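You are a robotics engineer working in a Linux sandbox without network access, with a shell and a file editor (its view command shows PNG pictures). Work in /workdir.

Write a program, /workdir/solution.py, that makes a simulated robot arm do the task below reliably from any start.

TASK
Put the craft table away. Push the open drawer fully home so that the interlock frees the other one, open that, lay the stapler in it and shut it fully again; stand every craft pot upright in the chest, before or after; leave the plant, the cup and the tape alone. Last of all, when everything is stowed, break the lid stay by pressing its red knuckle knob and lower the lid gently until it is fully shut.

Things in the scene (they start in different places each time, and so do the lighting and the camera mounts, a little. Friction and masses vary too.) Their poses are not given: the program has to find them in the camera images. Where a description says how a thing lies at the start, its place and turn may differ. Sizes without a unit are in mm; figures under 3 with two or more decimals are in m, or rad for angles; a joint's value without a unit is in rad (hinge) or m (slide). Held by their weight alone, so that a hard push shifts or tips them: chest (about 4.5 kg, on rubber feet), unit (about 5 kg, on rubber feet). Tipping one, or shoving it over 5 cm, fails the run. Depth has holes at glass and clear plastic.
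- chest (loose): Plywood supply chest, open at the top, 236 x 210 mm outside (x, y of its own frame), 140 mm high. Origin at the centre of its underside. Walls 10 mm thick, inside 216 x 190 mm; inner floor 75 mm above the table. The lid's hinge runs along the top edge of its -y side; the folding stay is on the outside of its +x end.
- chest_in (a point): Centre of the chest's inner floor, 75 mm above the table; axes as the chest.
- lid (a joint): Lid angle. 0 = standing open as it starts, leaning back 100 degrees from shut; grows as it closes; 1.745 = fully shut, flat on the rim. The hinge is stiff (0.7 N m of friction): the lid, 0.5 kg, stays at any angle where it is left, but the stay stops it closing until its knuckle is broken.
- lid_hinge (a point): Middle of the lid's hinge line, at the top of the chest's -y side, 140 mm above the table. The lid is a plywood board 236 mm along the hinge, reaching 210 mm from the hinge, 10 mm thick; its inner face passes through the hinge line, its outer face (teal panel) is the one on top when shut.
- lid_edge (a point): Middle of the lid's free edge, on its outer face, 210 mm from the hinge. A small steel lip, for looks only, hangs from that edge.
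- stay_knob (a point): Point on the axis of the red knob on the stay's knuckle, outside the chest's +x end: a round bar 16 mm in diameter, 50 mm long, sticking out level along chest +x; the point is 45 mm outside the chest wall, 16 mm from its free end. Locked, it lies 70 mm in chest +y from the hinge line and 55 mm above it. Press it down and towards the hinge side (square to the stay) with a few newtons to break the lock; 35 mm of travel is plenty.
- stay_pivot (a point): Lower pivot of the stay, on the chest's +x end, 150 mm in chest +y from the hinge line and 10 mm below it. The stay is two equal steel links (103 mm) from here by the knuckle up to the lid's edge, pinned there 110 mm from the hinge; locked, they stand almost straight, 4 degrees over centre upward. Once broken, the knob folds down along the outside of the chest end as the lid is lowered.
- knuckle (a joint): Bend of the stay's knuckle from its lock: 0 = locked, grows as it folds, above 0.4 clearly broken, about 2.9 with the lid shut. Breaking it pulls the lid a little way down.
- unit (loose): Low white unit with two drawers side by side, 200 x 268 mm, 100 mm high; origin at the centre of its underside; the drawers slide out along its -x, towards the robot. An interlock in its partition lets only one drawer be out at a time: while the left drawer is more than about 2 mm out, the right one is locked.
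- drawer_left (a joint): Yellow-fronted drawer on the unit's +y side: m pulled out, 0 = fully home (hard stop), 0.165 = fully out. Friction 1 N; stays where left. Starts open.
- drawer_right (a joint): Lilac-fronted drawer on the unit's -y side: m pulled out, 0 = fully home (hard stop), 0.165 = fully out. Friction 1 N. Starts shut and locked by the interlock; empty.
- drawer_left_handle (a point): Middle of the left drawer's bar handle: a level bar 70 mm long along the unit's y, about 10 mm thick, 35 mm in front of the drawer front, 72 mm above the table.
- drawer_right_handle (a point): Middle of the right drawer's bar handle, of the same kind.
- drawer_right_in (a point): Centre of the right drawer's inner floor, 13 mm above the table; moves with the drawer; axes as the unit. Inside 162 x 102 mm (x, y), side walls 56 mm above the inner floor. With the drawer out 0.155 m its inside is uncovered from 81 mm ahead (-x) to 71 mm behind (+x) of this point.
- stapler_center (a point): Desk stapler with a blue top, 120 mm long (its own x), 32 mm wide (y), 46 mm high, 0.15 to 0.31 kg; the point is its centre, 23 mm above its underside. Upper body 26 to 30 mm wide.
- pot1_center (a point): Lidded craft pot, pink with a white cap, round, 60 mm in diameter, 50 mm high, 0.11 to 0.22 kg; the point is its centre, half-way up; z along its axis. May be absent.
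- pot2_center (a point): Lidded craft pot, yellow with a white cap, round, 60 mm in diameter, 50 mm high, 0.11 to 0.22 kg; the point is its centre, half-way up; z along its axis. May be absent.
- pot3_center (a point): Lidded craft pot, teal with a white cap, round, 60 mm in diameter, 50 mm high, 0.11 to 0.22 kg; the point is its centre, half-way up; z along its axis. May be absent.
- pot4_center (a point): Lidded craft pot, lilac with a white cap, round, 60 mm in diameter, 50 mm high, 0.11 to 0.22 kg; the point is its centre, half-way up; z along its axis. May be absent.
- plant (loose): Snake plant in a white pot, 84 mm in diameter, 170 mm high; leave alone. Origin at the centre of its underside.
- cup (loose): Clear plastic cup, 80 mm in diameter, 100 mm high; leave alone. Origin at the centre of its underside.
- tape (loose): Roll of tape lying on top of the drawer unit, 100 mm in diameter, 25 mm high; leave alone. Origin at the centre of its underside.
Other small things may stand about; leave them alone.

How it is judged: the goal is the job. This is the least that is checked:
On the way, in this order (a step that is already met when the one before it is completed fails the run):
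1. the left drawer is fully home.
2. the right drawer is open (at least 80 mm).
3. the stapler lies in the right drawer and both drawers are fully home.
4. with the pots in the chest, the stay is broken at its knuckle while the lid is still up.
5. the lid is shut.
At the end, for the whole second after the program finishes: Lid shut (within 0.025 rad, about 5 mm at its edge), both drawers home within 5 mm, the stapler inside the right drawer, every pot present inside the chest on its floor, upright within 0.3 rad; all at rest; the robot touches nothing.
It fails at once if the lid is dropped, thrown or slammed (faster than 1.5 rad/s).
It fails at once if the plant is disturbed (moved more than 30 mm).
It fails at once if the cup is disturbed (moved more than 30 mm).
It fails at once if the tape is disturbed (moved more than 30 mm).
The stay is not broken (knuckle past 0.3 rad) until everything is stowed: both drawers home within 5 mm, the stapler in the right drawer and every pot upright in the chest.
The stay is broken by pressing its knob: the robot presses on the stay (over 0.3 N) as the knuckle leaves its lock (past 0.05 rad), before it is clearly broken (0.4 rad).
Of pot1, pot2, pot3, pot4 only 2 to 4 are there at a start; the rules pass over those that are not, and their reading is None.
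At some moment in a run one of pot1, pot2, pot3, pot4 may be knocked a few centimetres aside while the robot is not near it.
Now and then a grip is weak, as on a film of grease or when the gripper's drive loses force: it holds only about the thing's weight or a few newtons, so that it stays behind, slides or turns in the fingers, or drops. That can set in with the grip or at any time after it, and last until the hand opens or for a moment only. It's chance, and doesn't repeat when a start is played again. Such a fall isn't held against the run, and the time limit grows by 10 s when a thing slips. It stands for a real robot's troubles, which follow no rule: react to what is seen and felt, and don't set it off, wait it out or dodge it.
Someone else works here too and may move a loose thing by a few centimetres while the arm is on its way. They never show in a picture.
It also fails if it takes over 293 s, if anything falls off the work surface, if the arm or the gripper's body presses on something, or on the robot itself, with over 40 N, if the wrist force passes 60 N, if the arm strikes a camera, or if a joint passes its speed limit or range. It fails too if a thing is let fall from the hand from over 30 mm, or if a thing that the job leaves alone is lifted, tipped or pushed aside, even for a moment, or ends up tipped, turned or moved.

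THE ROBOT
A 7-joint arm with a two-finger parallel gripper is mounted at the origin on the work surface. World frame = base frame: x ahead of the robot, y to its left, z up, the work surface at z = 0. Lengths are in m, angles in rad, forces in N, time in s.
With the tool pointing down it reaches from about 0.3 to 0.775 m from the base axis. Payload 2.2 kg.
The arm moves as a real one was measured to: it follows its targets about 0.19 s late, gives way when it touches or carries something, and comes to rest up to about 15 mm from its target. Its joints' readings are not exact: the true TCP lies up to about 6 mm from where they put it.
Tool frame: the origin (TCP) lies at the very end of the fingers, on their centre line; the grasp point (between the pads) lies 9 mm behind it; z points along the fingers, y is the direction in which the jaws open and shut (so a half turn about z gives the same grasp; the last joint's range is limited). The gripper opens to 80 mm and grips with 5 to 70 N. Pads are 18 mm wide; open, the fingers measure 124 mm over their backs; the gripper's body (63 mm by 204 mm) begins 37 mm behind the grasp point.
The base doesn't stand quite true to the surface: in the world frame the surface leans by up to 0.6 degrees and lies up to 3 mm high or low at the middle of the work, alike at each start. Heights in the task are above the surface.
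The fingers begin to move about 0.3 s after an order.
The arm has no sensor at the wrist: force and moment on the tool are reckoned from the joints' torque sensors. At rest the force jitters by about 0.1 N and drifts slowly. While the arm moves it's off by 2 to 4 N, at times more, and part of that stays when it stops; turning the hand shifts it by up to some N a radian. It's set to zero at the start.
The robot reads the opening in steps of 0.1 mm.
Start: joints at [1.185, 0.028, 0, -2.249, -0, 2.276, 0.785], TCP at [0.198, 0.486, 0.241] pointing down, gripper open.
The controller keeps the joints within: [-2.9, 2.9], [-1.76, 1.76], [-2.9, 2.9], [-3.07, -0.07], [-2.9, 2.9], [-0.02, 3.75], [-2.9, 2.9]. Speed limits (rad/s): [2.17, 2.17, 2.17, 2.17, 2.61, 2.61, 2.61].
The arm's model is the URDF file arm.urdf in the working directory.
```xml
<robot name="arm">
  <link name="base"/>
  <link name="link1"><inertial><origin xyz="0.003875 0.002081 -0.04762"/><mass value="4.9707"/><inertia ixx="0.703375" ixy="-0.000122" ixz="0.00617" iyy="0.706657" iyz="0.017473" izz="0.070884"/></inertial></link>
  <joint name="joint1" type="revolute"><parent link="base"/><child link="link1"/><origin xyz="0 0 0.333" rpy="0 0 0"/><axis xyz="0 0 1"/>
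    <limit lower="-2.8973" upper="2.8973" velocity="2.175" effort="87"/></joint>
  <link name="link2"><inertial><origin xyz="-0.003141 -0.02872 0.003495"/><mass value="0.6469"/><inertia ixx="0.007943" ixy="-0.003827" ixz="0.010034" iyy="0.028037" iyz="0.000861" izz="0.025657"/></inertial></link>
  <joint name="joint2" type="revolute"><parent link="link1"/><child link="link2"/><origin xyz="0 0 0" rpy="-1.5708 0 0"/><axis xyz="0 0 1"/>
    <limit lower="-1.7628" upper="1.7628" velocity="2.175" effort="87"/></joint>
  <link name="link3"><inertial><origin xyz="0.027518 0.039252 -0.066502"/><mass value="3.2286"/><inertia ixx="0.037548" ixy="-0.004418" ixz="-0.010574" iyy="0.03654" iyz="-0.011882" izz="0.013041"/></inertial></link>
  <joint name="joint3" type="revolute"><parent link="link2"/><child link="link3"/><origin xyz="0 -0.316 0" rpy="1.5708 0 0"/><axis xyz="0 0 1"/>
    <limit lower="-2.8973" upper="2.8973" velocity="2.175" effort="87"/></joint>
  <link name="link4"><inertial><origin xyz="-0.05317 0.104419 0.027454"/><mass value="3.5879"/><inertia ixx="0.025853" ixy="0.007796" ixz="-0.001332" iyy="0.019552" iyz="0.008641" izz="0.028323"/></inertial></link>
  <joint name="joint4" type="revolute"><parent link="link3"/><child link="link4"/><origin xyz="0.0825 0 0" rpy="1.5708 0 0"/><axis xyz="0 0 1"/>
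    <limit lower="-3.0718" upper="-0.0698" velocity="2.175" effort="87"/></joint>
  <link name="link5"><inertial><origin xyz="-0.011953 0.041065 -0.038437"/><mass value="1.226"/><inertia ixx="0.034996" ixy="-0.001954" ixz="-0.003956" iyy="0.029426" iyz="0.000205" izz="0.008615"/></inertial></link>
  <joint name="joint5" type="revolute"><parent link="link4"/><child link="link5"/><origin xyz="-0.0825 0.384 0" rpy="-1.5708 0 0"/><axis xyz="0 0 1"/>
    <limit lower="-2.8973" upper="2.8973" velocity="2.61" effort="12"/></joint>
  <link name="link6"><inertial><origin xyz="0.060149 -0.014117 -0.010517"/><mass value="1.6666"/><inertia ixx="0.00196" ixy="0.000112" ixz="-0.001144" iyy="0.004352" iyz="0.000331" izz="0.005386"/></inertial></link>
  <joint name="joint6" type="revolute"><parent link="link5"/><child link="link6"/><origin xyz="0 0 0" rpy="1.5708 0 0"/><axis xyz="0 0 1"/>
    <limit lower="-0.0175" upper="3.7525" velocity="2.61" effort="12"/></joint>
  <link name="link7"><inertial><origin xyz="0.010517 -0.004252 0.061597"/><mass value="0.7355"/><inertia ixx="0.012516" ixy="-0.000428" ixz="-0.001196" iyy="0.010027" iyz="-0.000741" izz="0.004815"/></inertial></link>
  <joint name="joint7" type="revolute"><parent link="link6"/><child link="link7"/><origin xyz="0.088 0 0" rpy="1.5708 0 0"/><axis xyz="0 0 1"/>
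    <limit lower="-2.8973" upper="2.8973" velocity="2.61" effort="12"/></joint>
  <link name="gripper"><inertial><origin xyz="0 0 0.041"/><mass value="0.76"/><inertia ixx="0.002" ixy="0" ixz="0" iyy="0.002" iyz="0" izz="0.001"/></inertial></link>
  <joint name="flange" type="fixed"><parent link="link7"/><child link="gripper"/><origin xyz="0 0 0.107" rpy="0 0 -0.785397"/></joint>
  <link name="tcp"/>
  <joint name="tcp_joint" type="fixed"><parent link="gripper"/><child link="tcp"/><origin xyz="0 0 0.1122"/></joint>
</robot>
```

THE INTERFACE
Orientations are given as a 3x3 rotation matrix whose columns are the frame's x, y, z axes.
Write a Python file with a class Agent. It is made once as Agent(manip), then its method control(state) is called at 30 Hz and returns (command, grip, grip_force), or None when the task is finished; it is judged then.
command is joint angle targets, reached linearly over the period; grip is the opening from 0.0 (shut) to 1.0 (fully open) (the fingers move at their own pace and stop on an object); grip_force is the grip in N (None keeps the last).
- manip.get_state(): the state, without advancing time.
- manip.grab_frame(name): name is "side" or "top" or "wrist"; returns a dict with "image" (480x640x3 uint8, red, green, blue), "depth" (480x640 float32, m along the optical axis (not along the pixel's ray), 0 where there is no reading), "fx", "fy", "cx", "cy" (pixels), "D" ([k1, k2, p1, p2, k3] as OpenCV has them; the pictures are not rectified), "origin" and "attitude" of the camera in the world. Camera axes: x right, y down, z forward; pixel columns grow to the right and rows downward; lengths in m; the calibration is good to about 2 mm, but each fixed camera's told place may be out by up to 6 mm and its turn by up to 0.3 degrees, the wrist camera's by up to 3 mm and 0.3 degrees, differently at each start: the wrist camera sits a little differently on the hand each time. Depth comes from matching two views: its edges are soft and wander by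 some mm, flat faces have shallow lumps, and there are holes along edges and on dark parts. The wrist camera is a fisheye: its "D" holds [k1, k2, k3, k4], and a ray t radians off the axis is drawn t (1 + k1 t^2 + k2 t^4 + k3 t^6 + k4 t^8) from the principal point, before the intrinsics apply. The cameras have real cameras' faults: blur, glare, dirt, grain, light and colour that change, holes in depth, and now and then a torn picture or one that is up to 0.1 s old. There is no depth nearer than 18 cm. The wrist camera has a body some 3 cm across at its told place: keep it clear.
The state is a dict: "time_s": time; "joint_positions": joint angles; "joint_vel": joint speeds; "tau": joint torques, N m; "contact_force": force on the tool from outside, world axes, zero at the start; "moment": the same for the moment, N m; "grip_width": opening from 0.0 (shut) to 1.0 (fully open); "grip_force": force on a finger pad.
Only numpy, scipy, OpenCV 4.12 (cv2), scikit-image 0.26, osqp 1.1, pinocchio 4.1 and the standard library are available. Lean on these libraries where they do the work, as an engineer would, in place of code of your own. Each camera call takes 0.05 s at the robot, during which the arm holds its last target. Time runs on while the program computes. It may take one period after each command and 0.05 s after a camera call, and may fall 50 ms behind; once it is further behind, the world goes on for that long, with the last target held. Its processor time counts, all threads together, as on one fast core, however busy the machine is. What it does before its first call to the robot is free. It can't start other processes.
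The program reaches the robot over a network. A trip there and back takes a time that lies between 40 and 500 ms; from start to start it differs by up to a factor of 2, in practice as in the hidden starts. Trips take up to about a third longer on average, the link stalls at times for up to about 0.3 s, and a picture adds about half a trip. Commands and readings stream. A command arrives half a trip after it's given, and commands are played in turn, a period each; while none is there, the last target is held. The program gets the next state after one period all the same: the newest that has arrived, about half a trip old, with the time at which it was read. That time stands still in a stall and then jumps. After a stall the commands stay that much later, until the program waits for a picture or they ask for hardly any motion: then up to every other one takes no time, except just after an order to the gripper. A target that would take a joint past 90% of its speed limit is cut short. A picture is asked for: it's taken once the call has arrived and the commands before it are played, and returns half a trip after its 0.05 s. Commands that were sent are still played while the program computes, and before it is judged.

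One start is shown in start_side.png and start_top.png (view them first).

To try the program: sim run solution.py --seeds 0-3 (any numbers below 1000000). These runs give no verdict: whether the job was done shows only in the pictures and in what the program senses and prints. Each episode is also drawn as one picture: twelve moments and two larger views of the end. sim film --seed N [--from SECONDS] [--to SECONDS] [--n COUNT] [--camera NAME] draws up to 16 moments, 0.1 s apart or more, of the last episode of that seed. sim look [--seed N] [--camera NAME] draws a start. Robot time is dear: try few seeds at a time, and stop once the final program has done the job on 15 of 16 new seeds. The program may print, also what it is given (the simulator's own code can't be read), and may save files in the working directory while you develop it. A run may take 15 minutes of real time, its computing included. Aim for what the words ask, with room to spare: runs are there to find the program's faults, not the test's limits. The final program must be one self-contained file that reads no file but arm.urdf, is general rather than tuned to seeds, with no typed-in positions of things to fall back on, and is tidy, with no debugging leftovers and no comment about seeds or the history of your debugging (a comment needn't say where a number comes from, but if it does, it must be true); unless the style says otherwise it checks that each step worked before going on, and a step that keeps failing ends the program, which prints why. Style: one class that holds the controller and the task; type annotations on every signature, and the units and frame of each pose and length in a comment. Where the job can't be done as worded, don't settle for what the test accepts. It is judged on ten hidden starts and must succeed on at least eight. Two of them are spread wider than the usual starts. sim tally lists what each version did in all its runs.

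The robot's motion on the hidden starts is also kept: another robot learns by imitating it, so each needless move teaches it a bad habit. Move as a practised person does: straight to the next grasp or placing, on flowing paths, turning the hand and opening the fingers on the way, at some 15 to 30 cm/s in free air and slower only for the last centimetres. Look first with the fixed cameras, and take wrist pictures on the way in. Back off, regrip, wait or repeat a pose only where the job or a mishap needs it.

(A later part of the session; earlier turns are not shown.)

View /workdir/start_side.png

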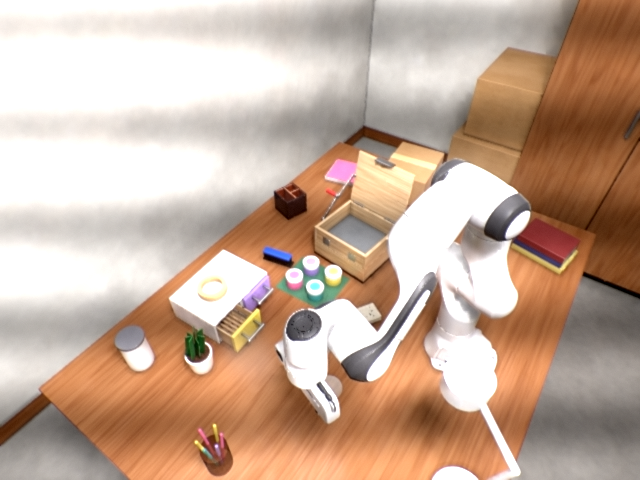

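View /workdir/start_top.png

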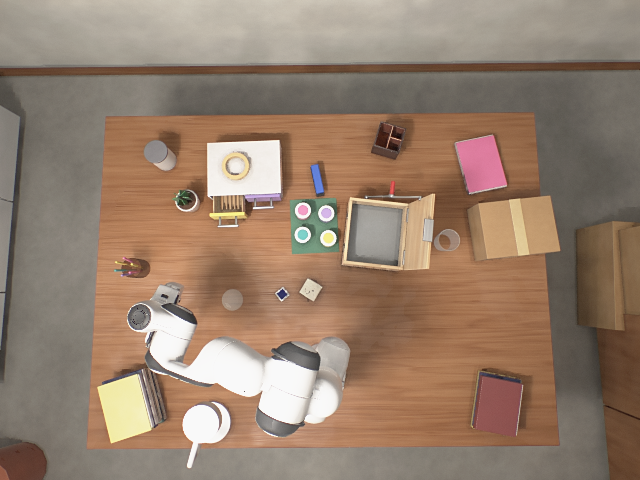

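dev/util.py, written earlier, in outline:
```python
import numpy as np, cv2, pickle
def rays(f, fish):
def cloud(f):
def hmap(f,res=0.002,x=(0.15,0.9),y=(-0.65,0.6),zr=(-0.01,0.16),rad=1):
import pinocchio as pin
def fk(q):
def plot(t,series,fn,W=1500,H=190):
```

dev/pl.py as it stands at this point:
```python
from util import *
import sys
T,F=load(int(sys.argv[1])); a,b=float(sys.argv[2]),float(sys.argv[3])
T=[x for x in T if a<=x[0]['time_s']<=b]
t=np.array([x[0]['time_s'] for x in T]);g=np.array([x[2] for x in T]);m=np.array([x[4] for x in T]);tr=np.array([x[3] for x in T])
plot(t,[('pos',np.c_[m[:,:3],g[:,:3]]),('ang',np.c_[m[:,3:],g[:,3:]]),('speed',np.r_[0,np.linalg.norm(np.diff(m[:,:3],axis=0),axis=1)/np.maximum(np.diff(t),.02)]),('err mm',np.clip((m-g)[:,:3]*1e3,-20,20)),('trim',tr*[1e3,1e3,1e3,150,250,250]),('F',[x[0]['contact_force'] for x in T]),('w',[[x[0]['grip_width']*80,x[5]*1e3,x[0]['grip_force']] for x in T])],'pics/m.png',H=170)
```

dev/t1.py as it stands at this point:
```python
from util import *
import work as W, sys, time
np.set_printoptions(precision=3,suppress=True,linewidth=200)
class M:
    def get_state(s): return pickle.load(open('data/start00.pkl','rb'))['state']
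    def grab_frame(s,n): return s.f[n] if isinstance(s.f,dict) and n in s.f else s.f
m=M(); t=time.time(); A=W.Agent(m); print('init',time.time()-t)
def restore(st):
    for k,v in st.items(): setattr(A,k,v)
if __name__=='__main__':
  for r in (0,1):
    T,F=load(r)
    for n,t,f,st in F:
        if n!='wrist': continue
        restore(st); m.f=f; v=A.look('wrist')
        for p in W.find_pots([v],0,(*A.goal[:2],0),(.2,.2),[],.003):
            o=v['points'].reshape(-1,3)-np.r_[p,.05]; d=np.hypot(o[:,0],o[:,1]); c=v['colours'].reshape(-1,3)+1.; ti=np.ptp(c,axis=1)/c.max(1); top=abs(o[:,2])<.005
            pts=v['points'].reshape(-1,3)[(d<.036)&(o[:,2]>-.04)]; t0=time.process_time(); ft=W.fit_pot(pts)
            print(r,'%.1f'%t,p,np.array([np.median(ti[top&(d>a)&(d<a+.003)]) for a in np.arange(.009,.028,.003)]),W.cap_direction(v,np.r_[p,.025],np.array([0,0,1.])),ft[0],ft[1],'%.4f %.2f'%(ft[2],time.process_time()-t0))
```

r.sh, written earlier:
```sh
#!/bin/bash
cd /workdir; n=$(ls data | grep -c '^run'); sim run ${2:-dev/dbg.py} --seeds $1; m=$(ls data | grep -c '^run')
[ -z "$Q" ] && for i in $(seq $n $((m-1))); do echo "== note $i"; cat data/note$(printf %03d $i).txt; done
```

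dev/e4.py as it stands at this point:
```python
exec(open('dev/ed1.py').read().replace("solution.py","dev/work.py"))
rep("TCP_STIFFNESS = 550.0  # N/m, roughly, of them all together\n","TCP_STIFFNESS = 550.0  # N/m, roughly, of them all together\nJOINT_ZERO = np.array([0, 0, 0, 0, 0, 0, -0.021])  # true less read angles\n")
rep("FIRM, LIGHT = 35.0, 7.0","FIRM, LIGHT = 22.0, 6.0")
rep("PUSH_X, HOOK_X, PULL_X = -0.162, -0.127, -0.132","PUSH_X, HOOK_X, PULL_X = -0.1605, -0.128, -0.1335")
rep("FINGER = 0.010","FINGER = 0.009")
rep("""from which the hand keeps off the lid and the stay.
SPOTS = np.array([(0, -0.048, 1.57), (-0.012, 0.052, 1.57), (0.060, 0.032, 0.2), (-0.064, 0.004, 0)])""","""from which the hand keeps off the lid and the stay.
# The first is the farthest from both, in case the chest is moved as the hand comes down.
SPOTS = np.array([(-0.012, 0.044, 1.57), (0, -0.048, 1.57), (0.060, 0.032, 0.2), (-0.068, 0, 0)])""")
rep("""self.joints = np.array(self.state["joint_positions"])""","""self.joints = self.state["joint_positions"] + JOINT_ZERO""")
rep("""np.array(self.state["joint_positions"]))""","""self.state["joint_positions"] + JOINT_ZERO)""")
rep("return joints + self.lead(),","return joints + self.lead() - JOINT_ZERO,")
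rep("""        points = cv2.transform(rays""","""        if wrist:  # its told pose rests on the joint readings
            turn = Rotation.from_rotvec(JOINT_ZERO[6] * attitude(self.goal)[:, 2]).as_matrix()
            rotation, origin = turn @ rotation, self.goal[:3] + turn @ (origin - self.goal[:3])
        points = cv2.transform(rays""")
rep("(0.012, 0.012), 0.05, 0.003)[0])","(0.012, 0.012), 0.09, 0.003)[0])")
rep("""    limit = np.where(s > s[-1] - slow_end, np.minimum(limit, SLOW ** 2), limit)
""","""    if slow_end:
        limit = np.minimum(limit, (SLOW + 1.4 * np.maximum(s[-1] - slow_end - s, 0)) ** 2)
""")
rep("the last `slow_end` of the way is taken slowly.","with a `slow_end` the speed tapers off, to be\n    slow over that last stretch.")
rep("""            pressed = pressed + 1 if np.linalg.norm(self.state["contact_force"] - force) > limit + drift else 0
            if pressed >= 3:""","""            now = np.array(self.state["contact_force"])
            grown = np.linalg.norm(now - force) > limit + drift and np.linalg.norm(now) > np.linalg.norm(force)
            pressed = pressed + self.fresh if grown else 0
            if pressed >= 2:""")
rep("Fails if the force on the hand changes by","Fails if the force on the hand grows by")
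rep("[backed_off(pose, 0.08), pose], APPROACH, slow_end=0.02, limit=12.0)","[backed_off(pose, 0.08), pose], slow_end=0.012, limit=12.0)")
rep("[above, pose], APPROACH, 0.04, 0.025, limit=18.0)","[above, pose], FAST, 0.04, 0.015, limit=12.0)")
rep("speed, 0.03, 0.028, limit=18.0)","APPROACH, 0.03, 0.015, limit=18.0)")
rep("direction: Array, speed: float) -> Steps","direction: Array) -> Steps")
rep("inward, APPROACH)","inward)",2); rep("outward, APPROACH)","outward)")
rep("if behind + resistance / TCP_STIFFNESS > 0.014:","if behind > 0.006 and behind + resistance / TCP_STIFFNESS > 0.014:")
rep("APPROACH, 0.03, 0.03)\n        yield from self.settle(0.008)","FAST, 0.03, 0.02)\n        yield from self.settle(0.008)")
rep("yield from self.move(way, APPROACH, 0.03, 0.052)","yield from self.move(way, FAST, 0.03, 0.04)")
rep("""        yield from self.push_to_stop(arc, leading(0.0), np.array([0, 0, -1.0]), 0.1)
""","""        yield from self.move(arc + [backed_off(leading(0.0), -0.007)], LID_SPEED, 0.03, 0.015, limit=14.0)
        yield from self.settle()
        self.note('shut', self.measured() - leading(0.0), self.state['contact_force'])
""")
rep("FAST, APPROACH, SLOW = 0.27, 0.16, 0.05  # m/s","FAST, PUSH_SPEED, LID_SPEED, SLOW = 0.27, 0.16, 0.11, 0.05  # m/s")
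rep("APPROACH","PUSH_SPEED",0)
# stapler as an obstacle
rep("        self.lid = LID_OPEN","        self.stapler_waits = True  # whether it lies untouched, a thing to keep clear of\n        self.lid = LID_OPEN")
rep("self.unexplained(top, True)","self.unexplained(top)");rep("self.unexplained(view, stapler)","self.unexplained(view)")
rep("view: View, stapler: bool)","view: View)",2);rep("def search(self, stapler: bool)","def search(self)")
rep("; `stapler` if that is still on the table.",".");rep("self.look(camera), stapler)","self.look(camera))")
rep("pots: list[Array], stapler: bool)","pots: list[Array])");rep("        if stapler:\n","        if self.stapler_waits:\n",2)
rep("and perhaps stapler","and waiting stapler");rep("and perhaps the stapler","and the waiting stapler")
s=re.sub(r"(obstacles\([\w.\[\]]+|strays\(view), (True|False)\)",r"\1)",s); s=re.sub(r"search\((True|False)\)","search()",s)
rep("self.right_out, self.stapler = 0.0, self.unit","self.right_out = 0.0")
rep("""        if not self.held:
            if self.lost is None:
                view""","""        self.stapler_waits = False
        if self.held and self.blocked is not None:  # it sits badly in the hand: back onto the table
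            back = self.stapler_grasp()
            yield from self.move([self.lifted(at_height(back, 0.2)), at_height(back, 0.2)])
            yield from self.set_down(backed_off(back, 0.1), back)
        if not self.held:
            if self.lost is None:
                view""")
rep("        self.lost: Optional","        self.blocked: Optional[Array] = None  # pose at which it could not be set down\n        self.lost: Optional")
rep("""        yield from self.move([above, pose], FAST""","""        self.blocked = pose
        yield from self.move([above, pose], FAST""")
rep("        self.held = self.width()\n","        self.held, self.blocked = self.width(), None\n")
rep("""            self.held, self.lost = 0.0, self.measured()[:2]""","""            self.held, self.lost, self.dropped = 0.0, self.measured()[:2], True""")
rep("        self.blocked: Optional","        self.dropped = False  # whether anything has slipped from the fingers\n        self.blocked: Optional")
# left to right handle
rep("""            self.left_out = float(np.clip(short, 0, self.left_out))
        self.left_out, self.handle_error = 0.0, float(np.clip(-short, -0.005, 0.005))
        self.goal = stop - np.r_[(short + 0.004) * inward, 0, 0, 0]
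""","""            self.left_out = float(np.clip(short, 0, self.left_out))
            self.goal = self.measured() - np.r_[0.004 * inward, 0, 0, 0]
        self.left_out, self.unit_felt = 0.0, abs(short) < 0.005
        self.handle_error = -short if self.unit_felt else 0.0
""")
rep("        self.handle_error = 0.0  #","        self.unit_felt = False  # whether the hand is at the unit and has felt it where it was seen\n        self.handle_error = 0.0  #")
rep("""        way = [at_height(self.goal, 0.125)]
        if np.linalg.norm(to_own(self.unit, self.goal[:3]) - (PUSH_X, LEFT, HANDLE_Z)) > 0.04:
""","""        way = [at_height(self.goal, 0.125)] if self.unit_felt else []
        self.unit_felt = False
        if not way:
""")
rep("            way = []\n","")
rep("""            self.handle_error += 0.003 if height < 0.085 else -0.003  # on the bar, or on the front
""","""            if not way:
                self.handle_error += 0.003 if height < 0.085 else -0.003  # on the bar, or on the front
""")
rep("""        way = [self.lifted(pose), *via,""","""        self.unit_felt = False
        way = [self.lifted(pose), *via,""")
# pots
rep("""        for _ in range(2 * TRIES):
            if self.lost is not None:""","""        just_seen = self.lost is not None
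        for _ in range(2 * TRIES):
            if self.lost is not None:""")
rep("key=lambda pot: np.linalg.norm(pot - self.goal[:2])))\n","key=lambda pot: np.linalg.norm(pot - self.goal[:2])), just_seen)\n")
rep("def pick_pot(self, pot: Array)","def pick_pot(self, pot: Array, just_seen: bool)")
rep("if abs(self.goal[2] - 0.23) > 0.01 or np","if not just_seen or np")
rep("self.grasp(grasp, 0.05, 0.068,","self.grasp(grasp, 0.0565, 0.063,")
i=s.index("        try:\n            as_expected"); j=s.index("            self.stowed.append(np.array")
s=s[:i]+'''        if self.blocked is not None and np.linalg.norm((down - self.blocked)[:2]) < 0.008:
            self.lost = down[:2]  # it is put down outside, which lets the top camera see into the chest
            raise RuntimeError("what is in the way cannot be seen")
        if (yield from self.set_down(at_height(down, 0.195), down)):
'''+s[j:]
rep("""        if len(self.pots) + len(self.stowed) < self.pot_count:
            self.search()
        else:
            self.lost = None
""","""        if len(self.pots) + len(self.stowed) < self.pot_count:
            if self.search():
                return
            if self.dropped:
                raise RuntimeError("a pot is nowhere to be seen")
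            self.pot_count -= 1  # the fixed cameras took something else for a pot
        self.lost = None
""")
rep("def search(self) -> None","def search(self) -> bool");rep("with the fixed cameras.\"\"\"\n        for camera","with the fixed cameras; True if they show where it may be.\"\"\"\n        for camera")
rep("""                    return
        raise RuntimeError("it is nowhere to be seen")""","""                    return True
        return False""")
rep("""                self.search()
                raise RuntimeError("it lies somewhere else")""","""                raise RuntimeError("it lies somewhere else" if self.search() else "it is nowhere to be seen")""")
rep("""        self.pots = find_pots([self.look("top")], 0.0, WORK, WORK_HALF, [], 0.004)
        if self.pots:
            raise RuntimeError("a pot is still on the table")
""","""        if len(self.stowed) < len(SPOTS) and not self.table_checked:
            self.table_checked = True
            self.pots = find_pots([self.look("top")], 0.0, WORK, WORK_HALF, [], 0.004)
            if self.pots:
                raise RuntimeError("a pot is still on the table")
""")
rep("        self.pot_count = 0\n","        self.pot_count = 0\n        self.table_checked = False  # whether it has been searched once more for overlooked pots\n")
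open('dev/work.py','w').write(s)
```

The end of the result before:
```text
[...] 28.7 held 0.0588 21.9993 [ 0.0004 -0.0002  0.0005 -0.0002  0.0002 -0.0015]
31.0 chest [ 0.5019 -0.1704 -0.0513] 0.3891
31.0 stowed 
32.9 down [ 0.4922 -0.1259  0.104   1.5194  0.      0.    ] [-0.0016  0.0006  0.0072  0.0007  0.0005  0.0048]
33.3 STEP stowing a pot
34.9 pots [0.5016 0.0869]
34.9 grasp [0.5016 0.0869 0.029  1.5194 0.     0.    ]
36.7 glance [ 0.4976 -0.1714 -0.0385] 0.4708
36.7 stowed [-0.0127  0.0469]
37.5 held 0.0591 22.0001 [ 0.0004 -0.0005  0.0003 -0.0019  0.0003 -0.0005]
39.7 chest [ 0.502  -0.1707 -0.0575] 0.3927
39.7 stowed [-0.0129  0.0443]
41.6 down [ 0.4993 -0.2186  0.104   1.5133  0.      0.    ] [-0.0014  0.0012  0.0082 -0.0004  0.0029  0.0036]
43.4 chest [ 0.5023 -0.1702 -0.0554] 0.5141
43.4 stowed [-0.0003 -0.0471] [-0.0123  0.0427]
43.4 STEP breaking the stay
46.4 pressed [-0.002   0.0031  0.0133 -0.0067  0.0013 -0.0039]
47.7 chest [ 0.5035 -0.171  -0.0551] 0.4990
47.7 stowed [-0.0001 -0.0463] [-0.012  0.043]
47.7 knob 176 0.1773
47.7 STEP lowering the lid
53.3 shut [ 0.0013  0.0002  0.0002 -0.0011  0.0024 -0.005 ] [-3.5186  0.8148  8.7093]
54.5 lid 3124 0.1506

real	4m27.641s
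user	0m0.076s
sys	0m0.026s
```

```bash
cd /workdir; python3 - <<'E'
import sys; sys.path.insert(0,'dev')
from util import *
T,F=load(8)
for x in T:
    s=x[0]
    if 38.2<s['time_s']<39.5: print('%.2f z %.4f w %.1f gf %.1f'%(s['time_s'],x[4][2],s['grip_width']*80,s['grip_force']),s['contact_force'].round(1))
E
sed -i 's/(-0.012, 0.044, 1.57), (0, -0.048, 1.57), (0.060, 0.032, 0.2)/(-0.008, 0.040, 1.57), (0, -0.048, 1.57), (0.064, 0.032, 0.2)/' dev/work.py
python3 dev/pl.py 6 0 34; time dev/r.sh 2-5 dev/drop.py | grep -vE "glance|STEP find|^0.0 "
```

View /workdir/pics/m.png

```text
38.21 z 0.0286 w 78.8 gf 0.0 [ 0.4 -0.  -1. ]
38.23 z 0.0287 w 77.3 gf 0.0 [ 0.4 -0.1 -1.2]
38.27 z 0.0287 w 74.6 gf 0.0 [ 0.3 -0.1 -1.1]
38.30 z 0.0287 w 71.5 gf 0.0 [ 0.4 -0.  -1.2]
38.33 z 0.0287 w 68.5 gf 0.0 [ 0.4 -0.  -1.3]
38.37 z 0.0287 w 65.2 gf 0.0 [ 0.3 -0.1 -1.3]
38.40 z 0.0287 w 61.9 gf 0.2 [-1.1  0.  -1.1]
38.44 z 0.0287 w 58.9 gf 22.0 [ 0.   0.1 -2. ]
38.47 z 0.0287 w 58.9 gf 22.0 [ 0.   0.1 -1.4]
38.50 z 0.0287 w 58.9 gf 22.0 [ 0.   0.1 -1.2]
38.54 z 0.0287 w 58.9 gf 22.0 [-0.  -0.  -1.2]
38.58 z 0.0287 w 58.9 gf 22.0 [ 0.1  0.  -1.2]
38.61 z 0.0287 w 58.8 gf 9.3 [ 0.1  0.7 -1.5]
38.63 z 0.0287 w 58.9 gf 5.7 [-0.3  0.1 -1.4]
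38.67 z 0.0287 w 58.9 gf 4.7 [-0.2  0.2 -1.4]
38.71 z 0.0287 w 58.9 gf 4.5 [-0.4  0.1 -1.4]
38.73 z 0.0287 w 58.9 gf 4.5 [-0.3  0.1 -1.4]
38.77 z 0.0287 w 58.9 gf 4.5 [-0.3  0.1 -1.6]
38.80 z 0.0288 w 58.9 gf 4.5 [-0.4  0.1 -1.9]
38.83 z 0.0290 w 58.9 gf 4.5 [-0.2  0.5 -2.3]
38.87 z 0.0294 w 58.9 gf 4.5 [ 0.2  1.  -2.8]
38.90 z 0.0301 w 58.9 gf 4.5 [ 0.1  1.  -2.4]
38.93 z 0.0314 w 58.9 gf 4.5 [-0.3  0.4 -2.8]
38.97 z 0.0332 w 58.9 gf 4.5 [-0.6  0.9 -2.8]
39.00 z 0.0358 w 58.9 gf 4.5 [ 0.3  1.5 -2.7]
39.02 z 0.0373 w 58.9 gf 4.5 [ 0.2  0.9 -3. ]
39.05 z 0.0410 w 58.8 gf 4.5 [-0.6  0.5 -2.9]
39.10 z 0.0483 w 56.9 gf 0.7 [ 0.7  0.8 -2.4]
39.10 z 0.0483 w 56.9 gf 0.7 [ 0.7  0.8 -2.4]
39.10 z 0.0483 w 56.9 gf 0.7 [ 0.7  0.8 -2.4]
39.21 z 0.0713 w 35.3 gf 0.0 [-0.9  0.2 -3.6]
39.23 z 0.0755 w 32.0 gf 0.0 [ 0.8 -0.4 -2.2]
39.25 z 0.0822 w 27.1 gf 0.0 [ 0.3 -0.5 -2.4]
39.30 z 0.0962 w 17.1 gf 0.0 [-0.3  0.1 -1.7]
39.31 z 0.0985 w 15.5 gf 0.0 [ 0.8 -0.8 -1.1]
39.34 z 0.1076 w 8.9 gf 0.0 [ 0.1  0.1 -0.1]
39.38 z 0.1183 w 3.7 gf 0.0 [ 0.6  1.  -0.2]
39.43 z 0.1304 w 1.3 gf 0.0 [ 0.4  0.5 -1.3]
39.46 z 0.1363 w 0.7 gf 0.0 [-0.2  1.1 -0.1]
seed 2: ran (31.48 s, 1.93 s of it while the program computed)
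  peaks (forces smoothed over 0.04 s; joint_speed as a share of its limit): {'wrist_N': 20.85, 'joint_speed': 0.43}; upsets: ['chest was moved 19 mm at 10.0 s']
  printed:
    log 12
    mode 0
    18.5 s, stowing a pot: it slipped from the fingers
    21.3 s, stowing a pot: the hand met something
    25.4 s, stowing a pot: a finger landed on something
    30.1 s, stowing a pot: a finger landed on something
    Giving up: stowing a pot went wrong 4 times
seed 3: ran (64.59 s, 2.24 s of it while the program computed)
  peaks (forces smoothed over 0.04 s; joint_speed as a share of its limit): {'wrist_N': 12.41, 'joint_speed': 0.85}; upsets: ['chest was moved 25 mm at 8.3 s', 'pot3 knocked at 40.3 s']
  printed:
    log 13
    mode 1
    18.3 s, stowing a pot: it slipped from the fingers
    Giving up: a fallen pot cannot be righted
seed 4: ran (50.88 s, 2.71 s of it while the program computed)
  peaks (forces smoothed over 0.04 s; joint_speed as a share of its limit): {'wrist_N': 21.72, 'joint_speed': 0.8}
  printed:
    log 11
    mode 3
    17.5 s, stowing a pot: it slipped from the fingers
    32.6 s, stowing a pot: the hand met something
    36.9 s, stowing a pot: a finger landed on something
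    48.5 s, stowing a pot: a pot is nowhere to be seen
    Giving up: stowing a pot went wrong 4 times
seed 5: ran (30.11 s, 1.29 s of it while the program computed)
  peaks (forces smoothed over 0.04 s; joint_speed as a share of its limit): {'wrist_N': 30.77, 'joint_speed': 0.44}
  printed:
    log 10
    mode 2
    16.8 s, stowing a pot: it slipped from the fingers
    20.2 s, stowing a pot: the hand met something
    24.4 s, stowing a pot: the hand met something
    28.5 s, stowing a pot: the hand met something
    Giving up: stowing a pot went wrong 4 times
seed 2 drawn, picture: /workdir/pics/film_27_2.png
seed 3 drawn, picture: /workdir/pics/film_27_3.png
seed 4 drawn, picture: /workdir/pics/film_27_4.png
seed 5 drawn, picture: /workdir/pics/film_27_5.png
4 run
== note 10
0.7 STEP filling the chest
0.7 STEP stowing a pot
3.2 pots [0.5439 0.0004] [0.4385 0.0124] [ 0.4226 -0.0653] [ 0.5206 -0.0932]
3.2 grasp [0.4385 0.0124 0.029  1.4805 0.     0.    ]
5.9 held 0.0592 21.9845 [ 0.0007  0.0001 -0.0003 -0.002   0.0013 -0.0003]
8.0 chest [ 0.3825 -0.2648 -0.0895] 0.3730
8.0 stowed 
9.9 down [ 0.3781 -0.2242  0.104   1.4813  0.      0.    ] [-0.0014  0.0015  0.0087 -0.0013  0.0015  0.0048]
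10.5 STEP stowing a pot
11.9 pots [ 0.5434 -0.0018] [ 0.4248 -0.0695] [ 0.5234 -0.0954]
11.9 grasp [ 0.4248 -0.0695  0.029   1.7813  0.      0.    ]
13.8 stowed [-0.0107  0.0411]
14.5 held 0.0591 21.9960 [ 0.0005 -0.0003 -0.0005 -0.0021  0.0015 -0.    ]
15.7 STAGE [0.0144 0.121  0.2349]
16.5 chest [ 0.3825 -0.2649 -0.0897] 0.4433
16.5 stowed [-0.0107  0.0411]
16.8 STEP stowing a pot
17.6 pots [ 0.5434 -0.0018] [ 0.5234 -0.0954]
17.6 stowed [-0.0083  0.0385]
17.6 fallen 5883 [ 0.4583 -0.2208  0.1039] [ 0.915  -0.4021  0.0344] 0.0004
17.6 grasp [ 0.4583 -0.2208  0.1009  2.7275  0.      0.    ]
20.2 STEP stowing a pot
21.7 pots [ 0.5434 -0.0018] [ 0.5234 -0.0954]
21.7 stowed [-0.0085  0.038 ]
21.7 fallen 5775 [ 0.4581 -0.2208  0.1039] [ 0.9119 -0.4089  0.0354] 0.0005
21.7 grasp [ 0.4581 -0.2208  0.1009  2.72    0.      0.    ]
24.4 STEP stowing a pot
26.0 pots [ 0.5434 -0.0018] [ 0.5234 -0.0954]
26.0 stowed [-0.0085  0.0381]
26.0 fallen 5805 [ 0.4577 -0.2207  0.1039] [ 0.9101 -0.4133  0.0302] 0.0004
26.0 grasp [ 0.4577 -0.2207  0.1009  2.7153  0.      0.    ]
== note 11
0.8 STEP filling the chest
0.8 STEP stowing a pot
3.3 pots [ 0.5603 -0.0652] [0.5493 0.0164] [0.4614 0.0175] [ 0.4477 -0.0722]
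3.3 grasp [0.4614 0.0175 0.029  0.8251 0.     0.    ]
6.3 held 0.0587 21.9652 [ 0.0007  0.     -0.0002 -0.0016  0.0012  0.0003]
8.6 chest [ 0.4916 -0.2552 -0.1629] 0.3800
8.6 stowed 
10.6 down [ 0.4902 -0.2144  0.104   1.4078  0.      0.    ] [-0.0017  0.0012  0.0087  0.0003  0.0018  0.0052]
11.0 STEP stowing a pot
12.3 pots [ 0.559  -0.0679] [ 0.4535 -0.0771] [0.5484 0.0134]
12.3 grasp [ 0.4535 -0.0771  0.029   1.4078  0.      0.    ]
14.4 stowed [-0.0091  0.0399]
15.1 held 0.0588 21.9866 [ 0.0007 -0.0001 -0.0002 -0.0048  0.0012 -0.0005]
16.4 STAGE [-0.0264  0.0747  0.2461]
17.0 chest [ 0.4918 -0.2557 -0.1591] 0.4730
17.0 stowed [-0.0094  0.0394]
17.5 STEP stowing a pot
18.1 pots [ 0.559  -0.0679] [0.5484 0.0134]
18.1 stowed [-0.0094  0.0394] [-0.0119 -0.0273]
18.1 fallen 4987 [ 0.4769 -0.2824  0.1002] [ 0.0011 -0.0027 -1.    ] 0.0004
18.1 grasp [ 0.4769 -0.2824  0.0972  1.3759  0.      0.    ]
21.5 held 0.0587 21.9799 [-0.0005  0.0013 -0.0006 -0.001   0.0031  0.0001]
26.6 down [ 0.49    0.0993  0.0372  3.3416 -0.95    0.    ] [ 0.001  -0.0208  0.0018 -0.3594  0.0253 -0.111 ]
29.8 pots [0.5426 0.0159] [0.529  0.0859] [ 0.559  -0.0679]
29.8 stowed [-0.0094  0.0394]
29.8 fallen 6689 [0.5306 0.0849 0.0247] [ 0.0121 -0.0042 -0.9999] 0.0004
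29.8 grasp [0.5306 0.0849 0.0217 2.2181 0.     0.    ]
32.6 STEP stowing a pot
33.8 pots [0.5426 0.0159] [ 0.559  -0.0679]
33.8 stowed [-0.0094  0.0394]
33.8 fallen 3974 [0.5496 0.0358 0.0289] [-0.098   0.9952  0.005 ] 0.0005
33.8 grasp [0.5496 0.0358 0.0259 1.669  0.     0.    ]
36.9 STEP stowing a pot
38.2 pots [0.5426 0.0159] [ 0.559  -0.0679]
38.2 stowed [-0.0094  0.0394]
40.6 pots [0.5426 0.0159] [ 0.559  -0.0679]
40.6 stowed [-0.0094  0.0394]
40.6 fallen 3105 [0.5671 0.064  0.0393] [0.9303 0.2642 0.2544] 0.0060
44.6 pots [ 0.559  -0.0679]
44.6 stowed [-0.0094  0.0394]
48.5 pots [ 0.559  -0.0679]
48.5 stowed [-0.0094  0.0394]
== note 12
1.3 STEP filling the chest
1.3 STEP stowing a pot
3.6 pots [0.4874 0.1175] [0.4655 0.0303] [0.5728 0.0312]
3.6 grasp [0.4874 0.1175 0.029  1.5323 0.     0.    ]
6.4 held 0.0590 21.9836 [ 0.0007  0.0001  0.     -0.0018  0.0019 -0.0006]
9.0 chest [ 0.4424 -0.257  -0.1697] 0.3695
9.0 stowed 
10.9 down [ 0.4413 -0.2162  0.104   1.401   0.      0.    ] [-0.0016  0.0011  0.0079  0.0007  0.001   0.0056]
11.5 STEP stowing a pot
13.2 pots [0.5689 0.0202] [0.4716 0.0268]
13.2 grasp [0.4716 0.0268 0.029  0.901  0.     0.    ]
15.2 stowed [-0.0267  0.0457]
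15.9 held 0.0591 21.9814 [ 0.0007 -0.0006 -0.0001  0.001   0.0001 -0.001 ]
17.3 STAGE [-0.0097  0.15    0.2396]
18.2 chest [ 0.4594 -0.2671 -0.1594] 0.4720
18.2 stowed [-0.0668 -0.0241] [-0.0246  0.0465]
18.5 STEP stowing a pot
19.4 pots [0.5689 0.0202]
19.4 stowed [-0.0665 -0.0266] [-0.0244  0.0454]
19.4 fallen 4951 [ 0.3891 -0.2845  0.1005] [ 0.0007 -0.0029 -1.    ] 0.0004
19.4 grasp [ 0.3891 -0.2845  0.0975  1.2044  0.      0.    ]
21.3 STEP stowing a pot
22.6 pots [0.5689 0.0202]
22.6 stowed [-0.0666 -0.0267] [-0.0244  0.0454]
22.6 fallen 4902 [ 0.3888 -0.2844  0.1005] [ 0.003  -0.0016 -1.    ] 0.0004
22.6 grasp [ 0.3888 -0.2844  0.0975  0.6908  0.      0.    ]
25.4 STEP stowing a pot
26.9 pots [0.5689 0.0202]
26.9 stowed [-0.0656 -0.0272] [-0.0244  0.0456]
26.9 fallen 4926 [ 0.3903 -0.2857  0.1005] [-0.0022 -0.0021 -1.    ] 0.0004
26.9 grasp [ 0.3903 -0.2857  0.0975  2.1287  0.      0.    ]
== note 13
1.1 STEP filling the chest
1.1 STEP stowing a pot
4.0 pots [ 0.5975 -0.0084] [ 0.5746 -0.0904]
4.0 grasp [ 0.5975 -0.0084  0.029   1.6009  0.      0.    ]
6.6 held 0.0592 21.9996 [ 0.0003  0.0003  0.0005 -0.0017  0.0029 -0.0011]
9.0 chest [ 0.3657 -0.2108  0.0143] 0.4239
9.0 stowed 
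10.9 down [ 0.3571 -0.1709  0.104   1.585   0.      0.    ] [-0.0013  0.0011  0.0069 -0.0017  0.0013  0.0042]
11.4 STEP stowing a pot
13.1 pots [ 0.5792 -0.0934]
13.1 grasp [ 0.5792 -0.0934  0.029   1.185   0.      0.    ]
14.9 stowed [-0.008  0.04 ]
15.9 held 0.0591 21.9997 [ 0.0004 -0.0003  0.0004 -0.0017 -0.0003 -0.0015]
17.0 STAGE [0.1459 0.0814 0.2293]
18.0 chest [ 0.3658 -0.2105  0.0195] 0.4785
18.0 stowed [-0.0132  0.0382]
18.3 STEP stowing a pot
19.1 pots 
19.1 stowed [-0.0138  0.0367]
19.1 fallen 4933 [ 0.4366 -0.2118  0.1042] [-0.3345 -0.9422  0.018 ] 0.0003
19.1 grasp [ 0.4366 -0.2118  0.1012  2.8005  0.      0.    ]
22.7 held 0.0496 21.9099 [-0.0016  0.0016 -0.0014 -0.0023  0.0049 -0.0011]
27.1 down [0.53   0.     0.0274 0.     0.     0.    ] [-0.0022 -0.0006  0.0072 -0.0013 -0.004   0.0005]
29.5 pots 
29.5 stowed [-0.0138  0.0367]
29.5 fallen 4111 [ 0.5295 -0.0004  0.0287] [0.0091 0.9997 0.0219] 0.0004
29.5 grasp [ 0.5295 -0.0004  0.0257  1.5617  0.      0.    ]
32.8 held 0.0586 22.0014 [ 0.0003 -0.0003  0.     -0.002  -0.0003 -0.0005]
37.3 down [0.4994 0.025  0.0358 0.05   0.95   0.    ] [-0.0058  0.0195 -0.0028  0.3741 -0.022  -0.1195]
40.8 pots 
40.8 stowed [-0.0138  0.0367]
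40.8 fallen 1342 [0.4461 0.1098 0.0251] [0.0164 0.0215 0.9996] 0.0004
40.8 grasp [0.4461 0.1098 0.0221 1.3105 0.     0.    ]
44.9 held 0.0555 21.3042 [ 0.0117  0.0106 -0.0051 -0.0544  0.0636 -0.0342]
48.8 down [0.53  0.    0.022 0.    0.027 0.   ] [ 0.034   0.0017 -0.0011  0.0195  0.148   0.0105]
51.2 pots 
51.2 stowed [-0.0138  0.0367]
54.6 pots 
54.6 stowed [-0.0138  0.0367]
55.8 pots 
55.8 stowed [-0.0138  0.0367]
59.0 pots 
59.0 stowed [-0.0138  0.0367]
62.4 pots 
62.4 stowed [-0.0138  0.0367]

real	4m33.830s
user	0m0.131s
sys	0m0.034s
```

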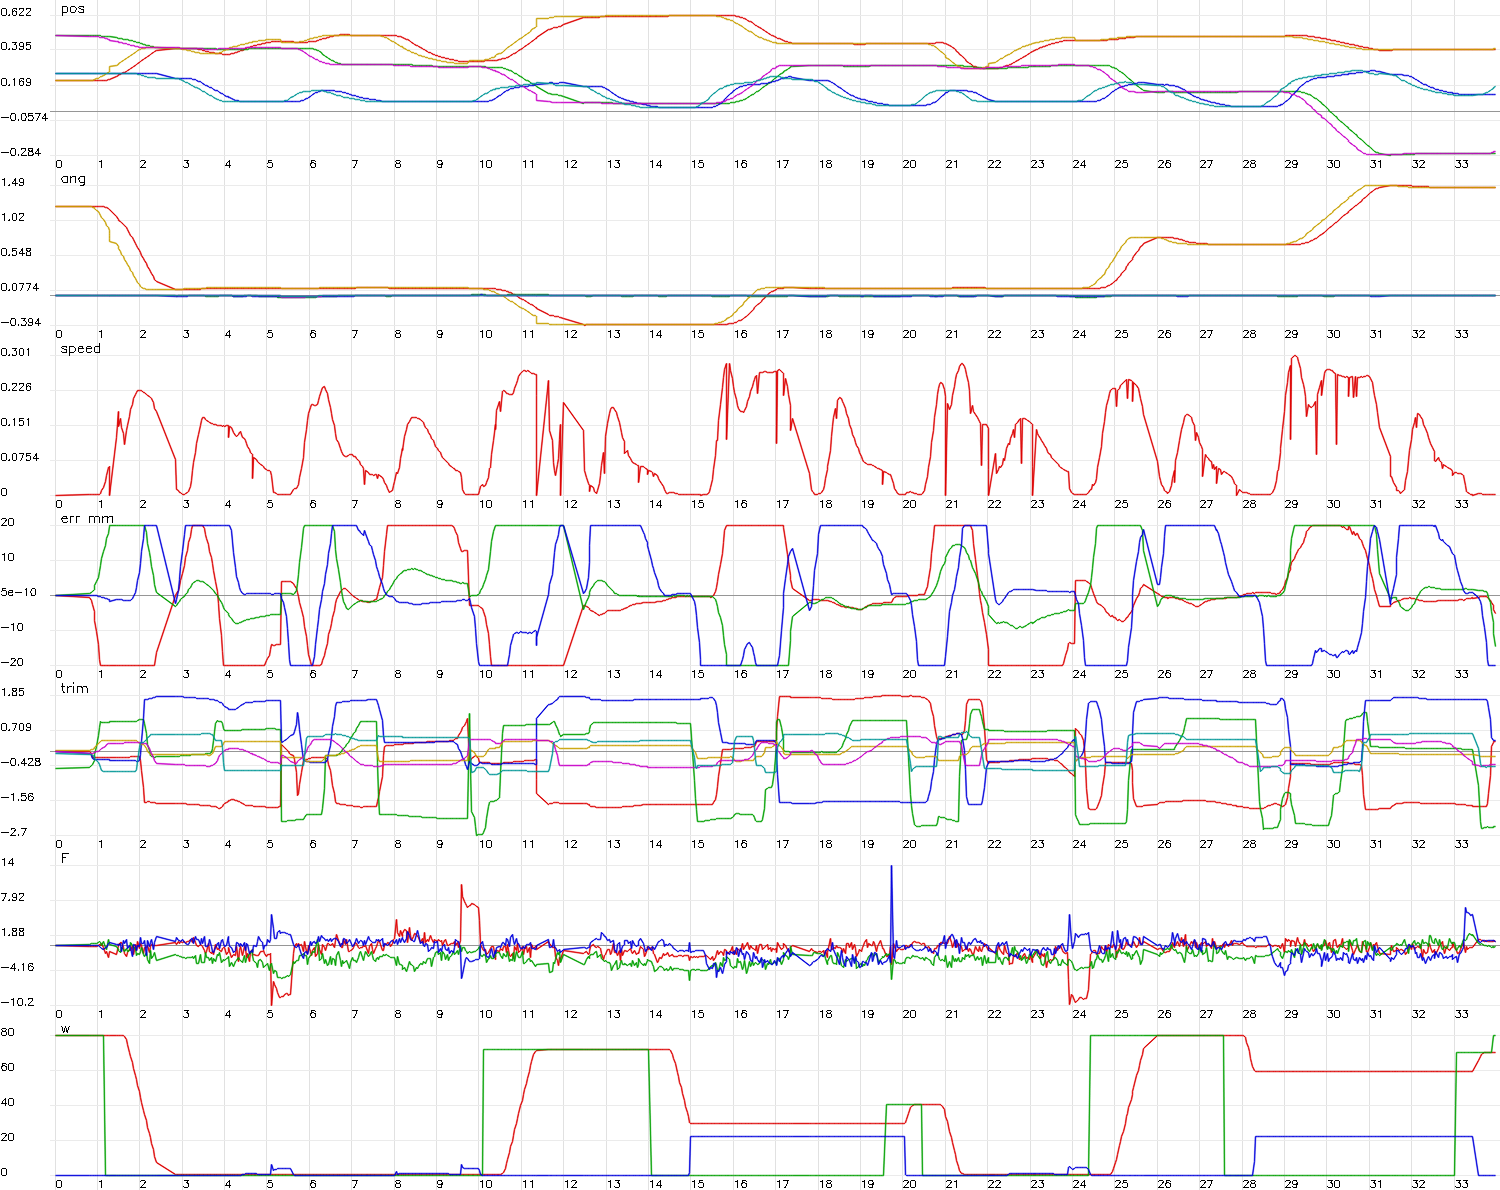

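```bash
cd /workdir; cat > dev/v10.py <<'E'
from t1 import *
q0=A.joints.copy(); g0=A.goal.copy()
def go(way):
    e=0;m5=9
    for p in W.trajectory([A.goal]+way,.27,.07,0):
        A.goal=p; A.joints=A.solve(p); T=fk(A.joints); e=max(e,np.linalg.norm(T.translation-p[:3]),.1*np.linalg.norm(pin.log3(T.rotation@W.attitude(p).T)))
    return e
for r in (.38,.46,.54):
  for sw in (-1.9,-1.5,-1,-.5,0,.5,1,1.5,1.9):
    for pitch in (.95,-.95):
      for yaw in W.reachable_yaws((r,0),np.pi+sw+np.pi*(pitch<0),2*np.pi):
        A.joints=q0.copy();A.goal=g0.copy()
        go([np.array([.42,-.2,.2,1.5,0,0])])
        d=np.array([r,0,.035,yaw,pitch,0]); e=go([W.at_height(d,.2),d]); q=A.joints.copy()
        pin.forwardKinematics(model,data,q); w=data.oMi[6].translation.copy()
        e2=go([W.backed_off(d,.12),np.array([r,0,.23,yaw,0,0])])
        print(r,sw,pitch,'yaw %.2f'%yaw,'err %.3f %.3f'%(e,e2),q,w,'wr %.2f'%np.hypot(*W.backed_off(d,.22)[:2]))
E
python3 dev/v10.py
```

View /workdir/pics/film_27_3.png

```text
init 6.011121034622192
0.38 -1.9 0.95 yaw 1.24 err 0.000 0.000 [-0.324  0.378 -0.021 -2.589  1.436  2.171 -2.144] [ 0.321 -0.115  0.232] wr 0.36
0.38 -1.5 0.95 yaw 1.64 err 0.000 0.000 [-0.338  0.448 -0.004 -2.437  1.016  2.07  -2.089] [ 0.366 -0.13   0.232] wr 0.43
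0.38 -1.5 -0.95 yaw -1.50 err 0.001 0.000 [-0.347  0.448  0.005 -2.438  1.013  2.073  1.054] [ 0.366 -0.13   0.232] wr 0.43
0.38 -1 0.95 yaw 2.14 err 0.000 0.000 [-0.28   0.542  0.007 -2.236  0.606  1.906 -2.1  ] [ 0.431 -0.12   0.232] wr 0.50
0.38 -1 -0.95 yaw -1.00 err 0.001 0.000 [-0.273  0.542  0.001 -2.236  0.609  1.904  1.039] [ 0.431 -0.12   0.232] wr 0.50
0.38 -0.5 0.95 yaw 2.64 err 0.000 0.000 [-0.169  0.616  0.02  -2.077  0.279  1.767 -2.195] [ 0.485 -0.074  0.233] wr 0.54
0.38 -0.5 -0.95 yaw -0.50 err 0.001 0.000 [-0.154  0.616  0.004 -2.076  0.287  1.765  0.94 ] [ 0.486 -0.073  0.233] wr 0.54
0.38 0 0.95 yaw 3.14 err 0.000 0.000 [-0.031  0.645  0.032 -2.014 -0.016  1.709 -2.342] [ 0.507 -0.001  0.234] wr 0.56
0.38 0 -0.95 yaw 0.00 err 0.000 0.000 [-0.016  0.645  0.016 -2.014 -0.008  1.709  0.793] [ 0.507 -0.001  0.234] wr 0.56
0.38 0.5 -0.95 yaw 0.50 err 0.000 0.000 [ 0.115  0.617  0.034 -2.075 -0.306  1.759  0.647] [0.486 0.072 0.233] wr 0.54
0.38 1 -0.95 yaw 1.00 err 0.000 0.000 [ 0.218  0.543  0.053 -2.233 -0.634  1.889  0.55 ] [0.432 0.119 0.232] wr 0.50
0.38 1.5 0.95 yaw -1.64 err 0.050 0.000 [-1.265 -1.491  2.043 -2.459  0.848  2.217  2.353] [0.305 0.184 0.162] wr 0.43
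0.38 1.5 -0.95 yaw 1.50 err 0.000 0.000 [ 0.266  0.45   0.073 -2.434 -1.039  2.046  0.532] [0.367 0.13  0.232] wr 0.43
0.38 1.9 0.95 yaw -1.24 err 0.063 0.083 [ 0.968  0.912 -0.325 -2.241  2.13   3.712  0.604] [0.321 0.222 0.094] wr 0.36
0.38 1.9 -0.95 yaw 1.90 err 0.000 0.000 [ 0.241  0.38   0.1   -2.589 -1.452  2.144  0.577] [0.321 0.115 0.233] wr 0.36
0.46 -1.9 0.95 yaw 1.24 err 0.000 0.000 [-0.29   0.479  0.006 -2.378  1.414  2.178 -2.009] [ 0.39  -0.113  0.23 ] wr 0.44
0.46 -1.5 0.95 yaw 1.64 err 0.000 0.000 [-0.309  0.564  0.013 -2.204  0.998  2.026 -1.965] [ 0.436 -0.133  0.229] wr 0.51
0.46 -1.5 -0.95 yaw -1.50 err 0.001 0.000 [-0.305  0.564  0.009 -2.204  0.999  2.024  1.176] [ 0.436 -0.133  0.229] wr 0.51
0.46 -1 0.95 yaw 2.14 err 0.000 0.000 [-0.26   0.681  0.017 -1.958  0.601  1.802 -2.004] [ 0.505 -0.126  0.23 ] wr 0.58
0.46 -1 -0.95 yaw -1.00 err 0.001 0.000 [-0.243  0.681 -0.    -1.957  0.61   1.797  1.132] [ 0.505 -0.126  0.23 ] wr 0.58
0.46 -0.5 0.95 yaw 2.64 err 0.000 0.000 [-0.158  0.781  0.024 -1.75   0.28   1.614 -2.14 ] [ 0.564 -0.078  0.232] wr 0.62
0.46 -0.5 -0.95 yaw -0.50 err 0.001 0.000 [-0.136  0.781 -0.    -1.749  0.294  1.61   0.991] [ 0.564 -0.077  0.233] wr 0.62
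0.46 0 0.95 yaw 3.14 err 0.000 0.000 [-0.027  0.821  0.031 -1.664 -0.018  1.535 -2.342] [ 0.587 -0.001  0.234] wr 0.64
0.46 0 -0.95 yaw 0.00 err 0.000 0.000 [-0.006  0.821  0.007 -1.664 -0.004  1.535  0.789] [ 0.587 -0.     0.234] wr 0.64
0.46 0.5 -0.95 yaw 0.50 err 0.000 0.000 [ 0.119  0.781  0.019 -1.748 -0.305  1.607  0.588] [0.564 0.077 0.233] wr 0.62
0.46 1 -0.95 yaw 1.00 err 0.000 0.000 [ 0.213  0.682  0.032 -1.955 -0.627  1.787  0.451] [0.506 0.125 0.23 ] wr 0.58
0.46 1.5 0.95 yaw -1.64 err 0.050 0.005 [-1.471 -1.574  1.976 -2.227  0.804  2.177  2.324] [0.385 0.186 0.16 ] wr 0.51
0.46 1.5 -0.95 yaw 1.50 err 0.000 0.000 [ 0.253  0.565  0.044 -2.201 -1.022  2.003  0.406] [0.437 0.133 0.229] wr 0.51
0.46 1.9 0.95 yaw -1.24 err 0.070 0.093 [ 0.765  0.959 -0.277 -1.971  2.118  3.712  0.397] [0.419 0.224 0.104] wr 0.44
0.46 1.9 -0.95 yaw 1.90 err 0.000 0.000 [ 0.226  0.48   0.057 -2.377 -1.431  2.153  0.441] [0.39  0.114 0.23 ] wr 0.44
0.54 -1.9 0.95 yaw 1.24 err 0.000 0.000 [-0.27   0.599  0.03  -2.144  1.364  2.184 -1.866] [ 0.458 -0.113  0.226] wr 0.51
0.54 -1.5 0.95 yaw 1.64 err 0.000 0.000 [-0.289  0.701  0.028 -1.939  0.966  1.973 -1.834] [ 0.506 -0.137  0.225] wr 0.58
0.54 -1.5 -0.95 yaw -1.50 err 0.001 0.000 [-0.274  0.701  0.012 -1.938  0.975  1.967  1.304] [ 0.506 -0.137  0.225] wr 0.58
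0.54 -1 0.95 yaw 2.14 err 0.000 0.000 [-0.245  0.854  0.026 -1.625  0.593  1.679 -1.898] [ 0.579 -0.132  0.227] wr 0.65
0.54 -1 -0.95 yaw -1.00 err 0.001 0.000 [-0.223  0.854 -0.001 -1.623  0.61   1.671  1.234] [ 0.579 -0.132  0.227] wr 0.65
0.54 -0.5 0.95 yaw 2.64 err 0.000 0.001 [-0.148  1.001  0.028 -1.324  0.285  1.42  -2.073] [ 0.642 -0.084  0.231] wr 0.70
0.54 -0.5 -0.95 yaw -0.50 err 0.000 0.001 [-0.126  1.001 -0.002 -1.323  0.306  1.415  1.056] [ 0.642 -0.082  0.231] wr 0.70
0.54 0 0.95 yaw 3.14 err 0.000 0.032 [-0.018  1.072  0.028 -1.181 -0.019  1.302 -2.344] [ 0.667 -0.001  0.234] wr 0.72
0.54 0 -0.95 yaw 0.00 err 0.000 0.032 [ 0.     1.071 -0.001 -1.181  0.     1.302  0.785] [0.667 0.    0.234] wr 0.72
0.54 0.5 -0.95 yaw 0.50 err 0.000 0.001 [ 0.125  1.001  0.004 -1.323 -0.307  1.415  0.515] [0.642 0.082 0.231] wr 0.70
0.54 1 -0.95 yaw 1.00 err 0.000 0.000 [ 0.213  0.854  0.013 -1.623 -0.618  1.667  0.341] [0.58  0.132 0.227] wr 0.65
0.54 1.5 0.95 yaw -1.64 err 0.276 0.056 [-1.775 -0.907  2.076 -2.231  0.105  2.332  2.693] [0.424 0.162 0.256] wr 0.58
0.54 1.5 -0.95 yaw 1.50 err 0.000 0.000 [ 0.246  0.701  0.019 -1.937 -0.991  1.953  0.275] [0.507 0.136 0.225] wr 0.58
0.54 1.9 0.95 yaw -1.24 err 0.081 0.120 [ 0.576  1.051 -0.2   -1.628  2.129  3.712  0.163] [0.517 0.224 0.12 ] wr 0.51
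0.54 1.9 -0.95 yaw 1.90 err 0.000 0.000 [ 0.221  0.599  0.021 -2.143 -1.384  2.16   0.299] [0.458 0.113 0.226] wr 0.51
```

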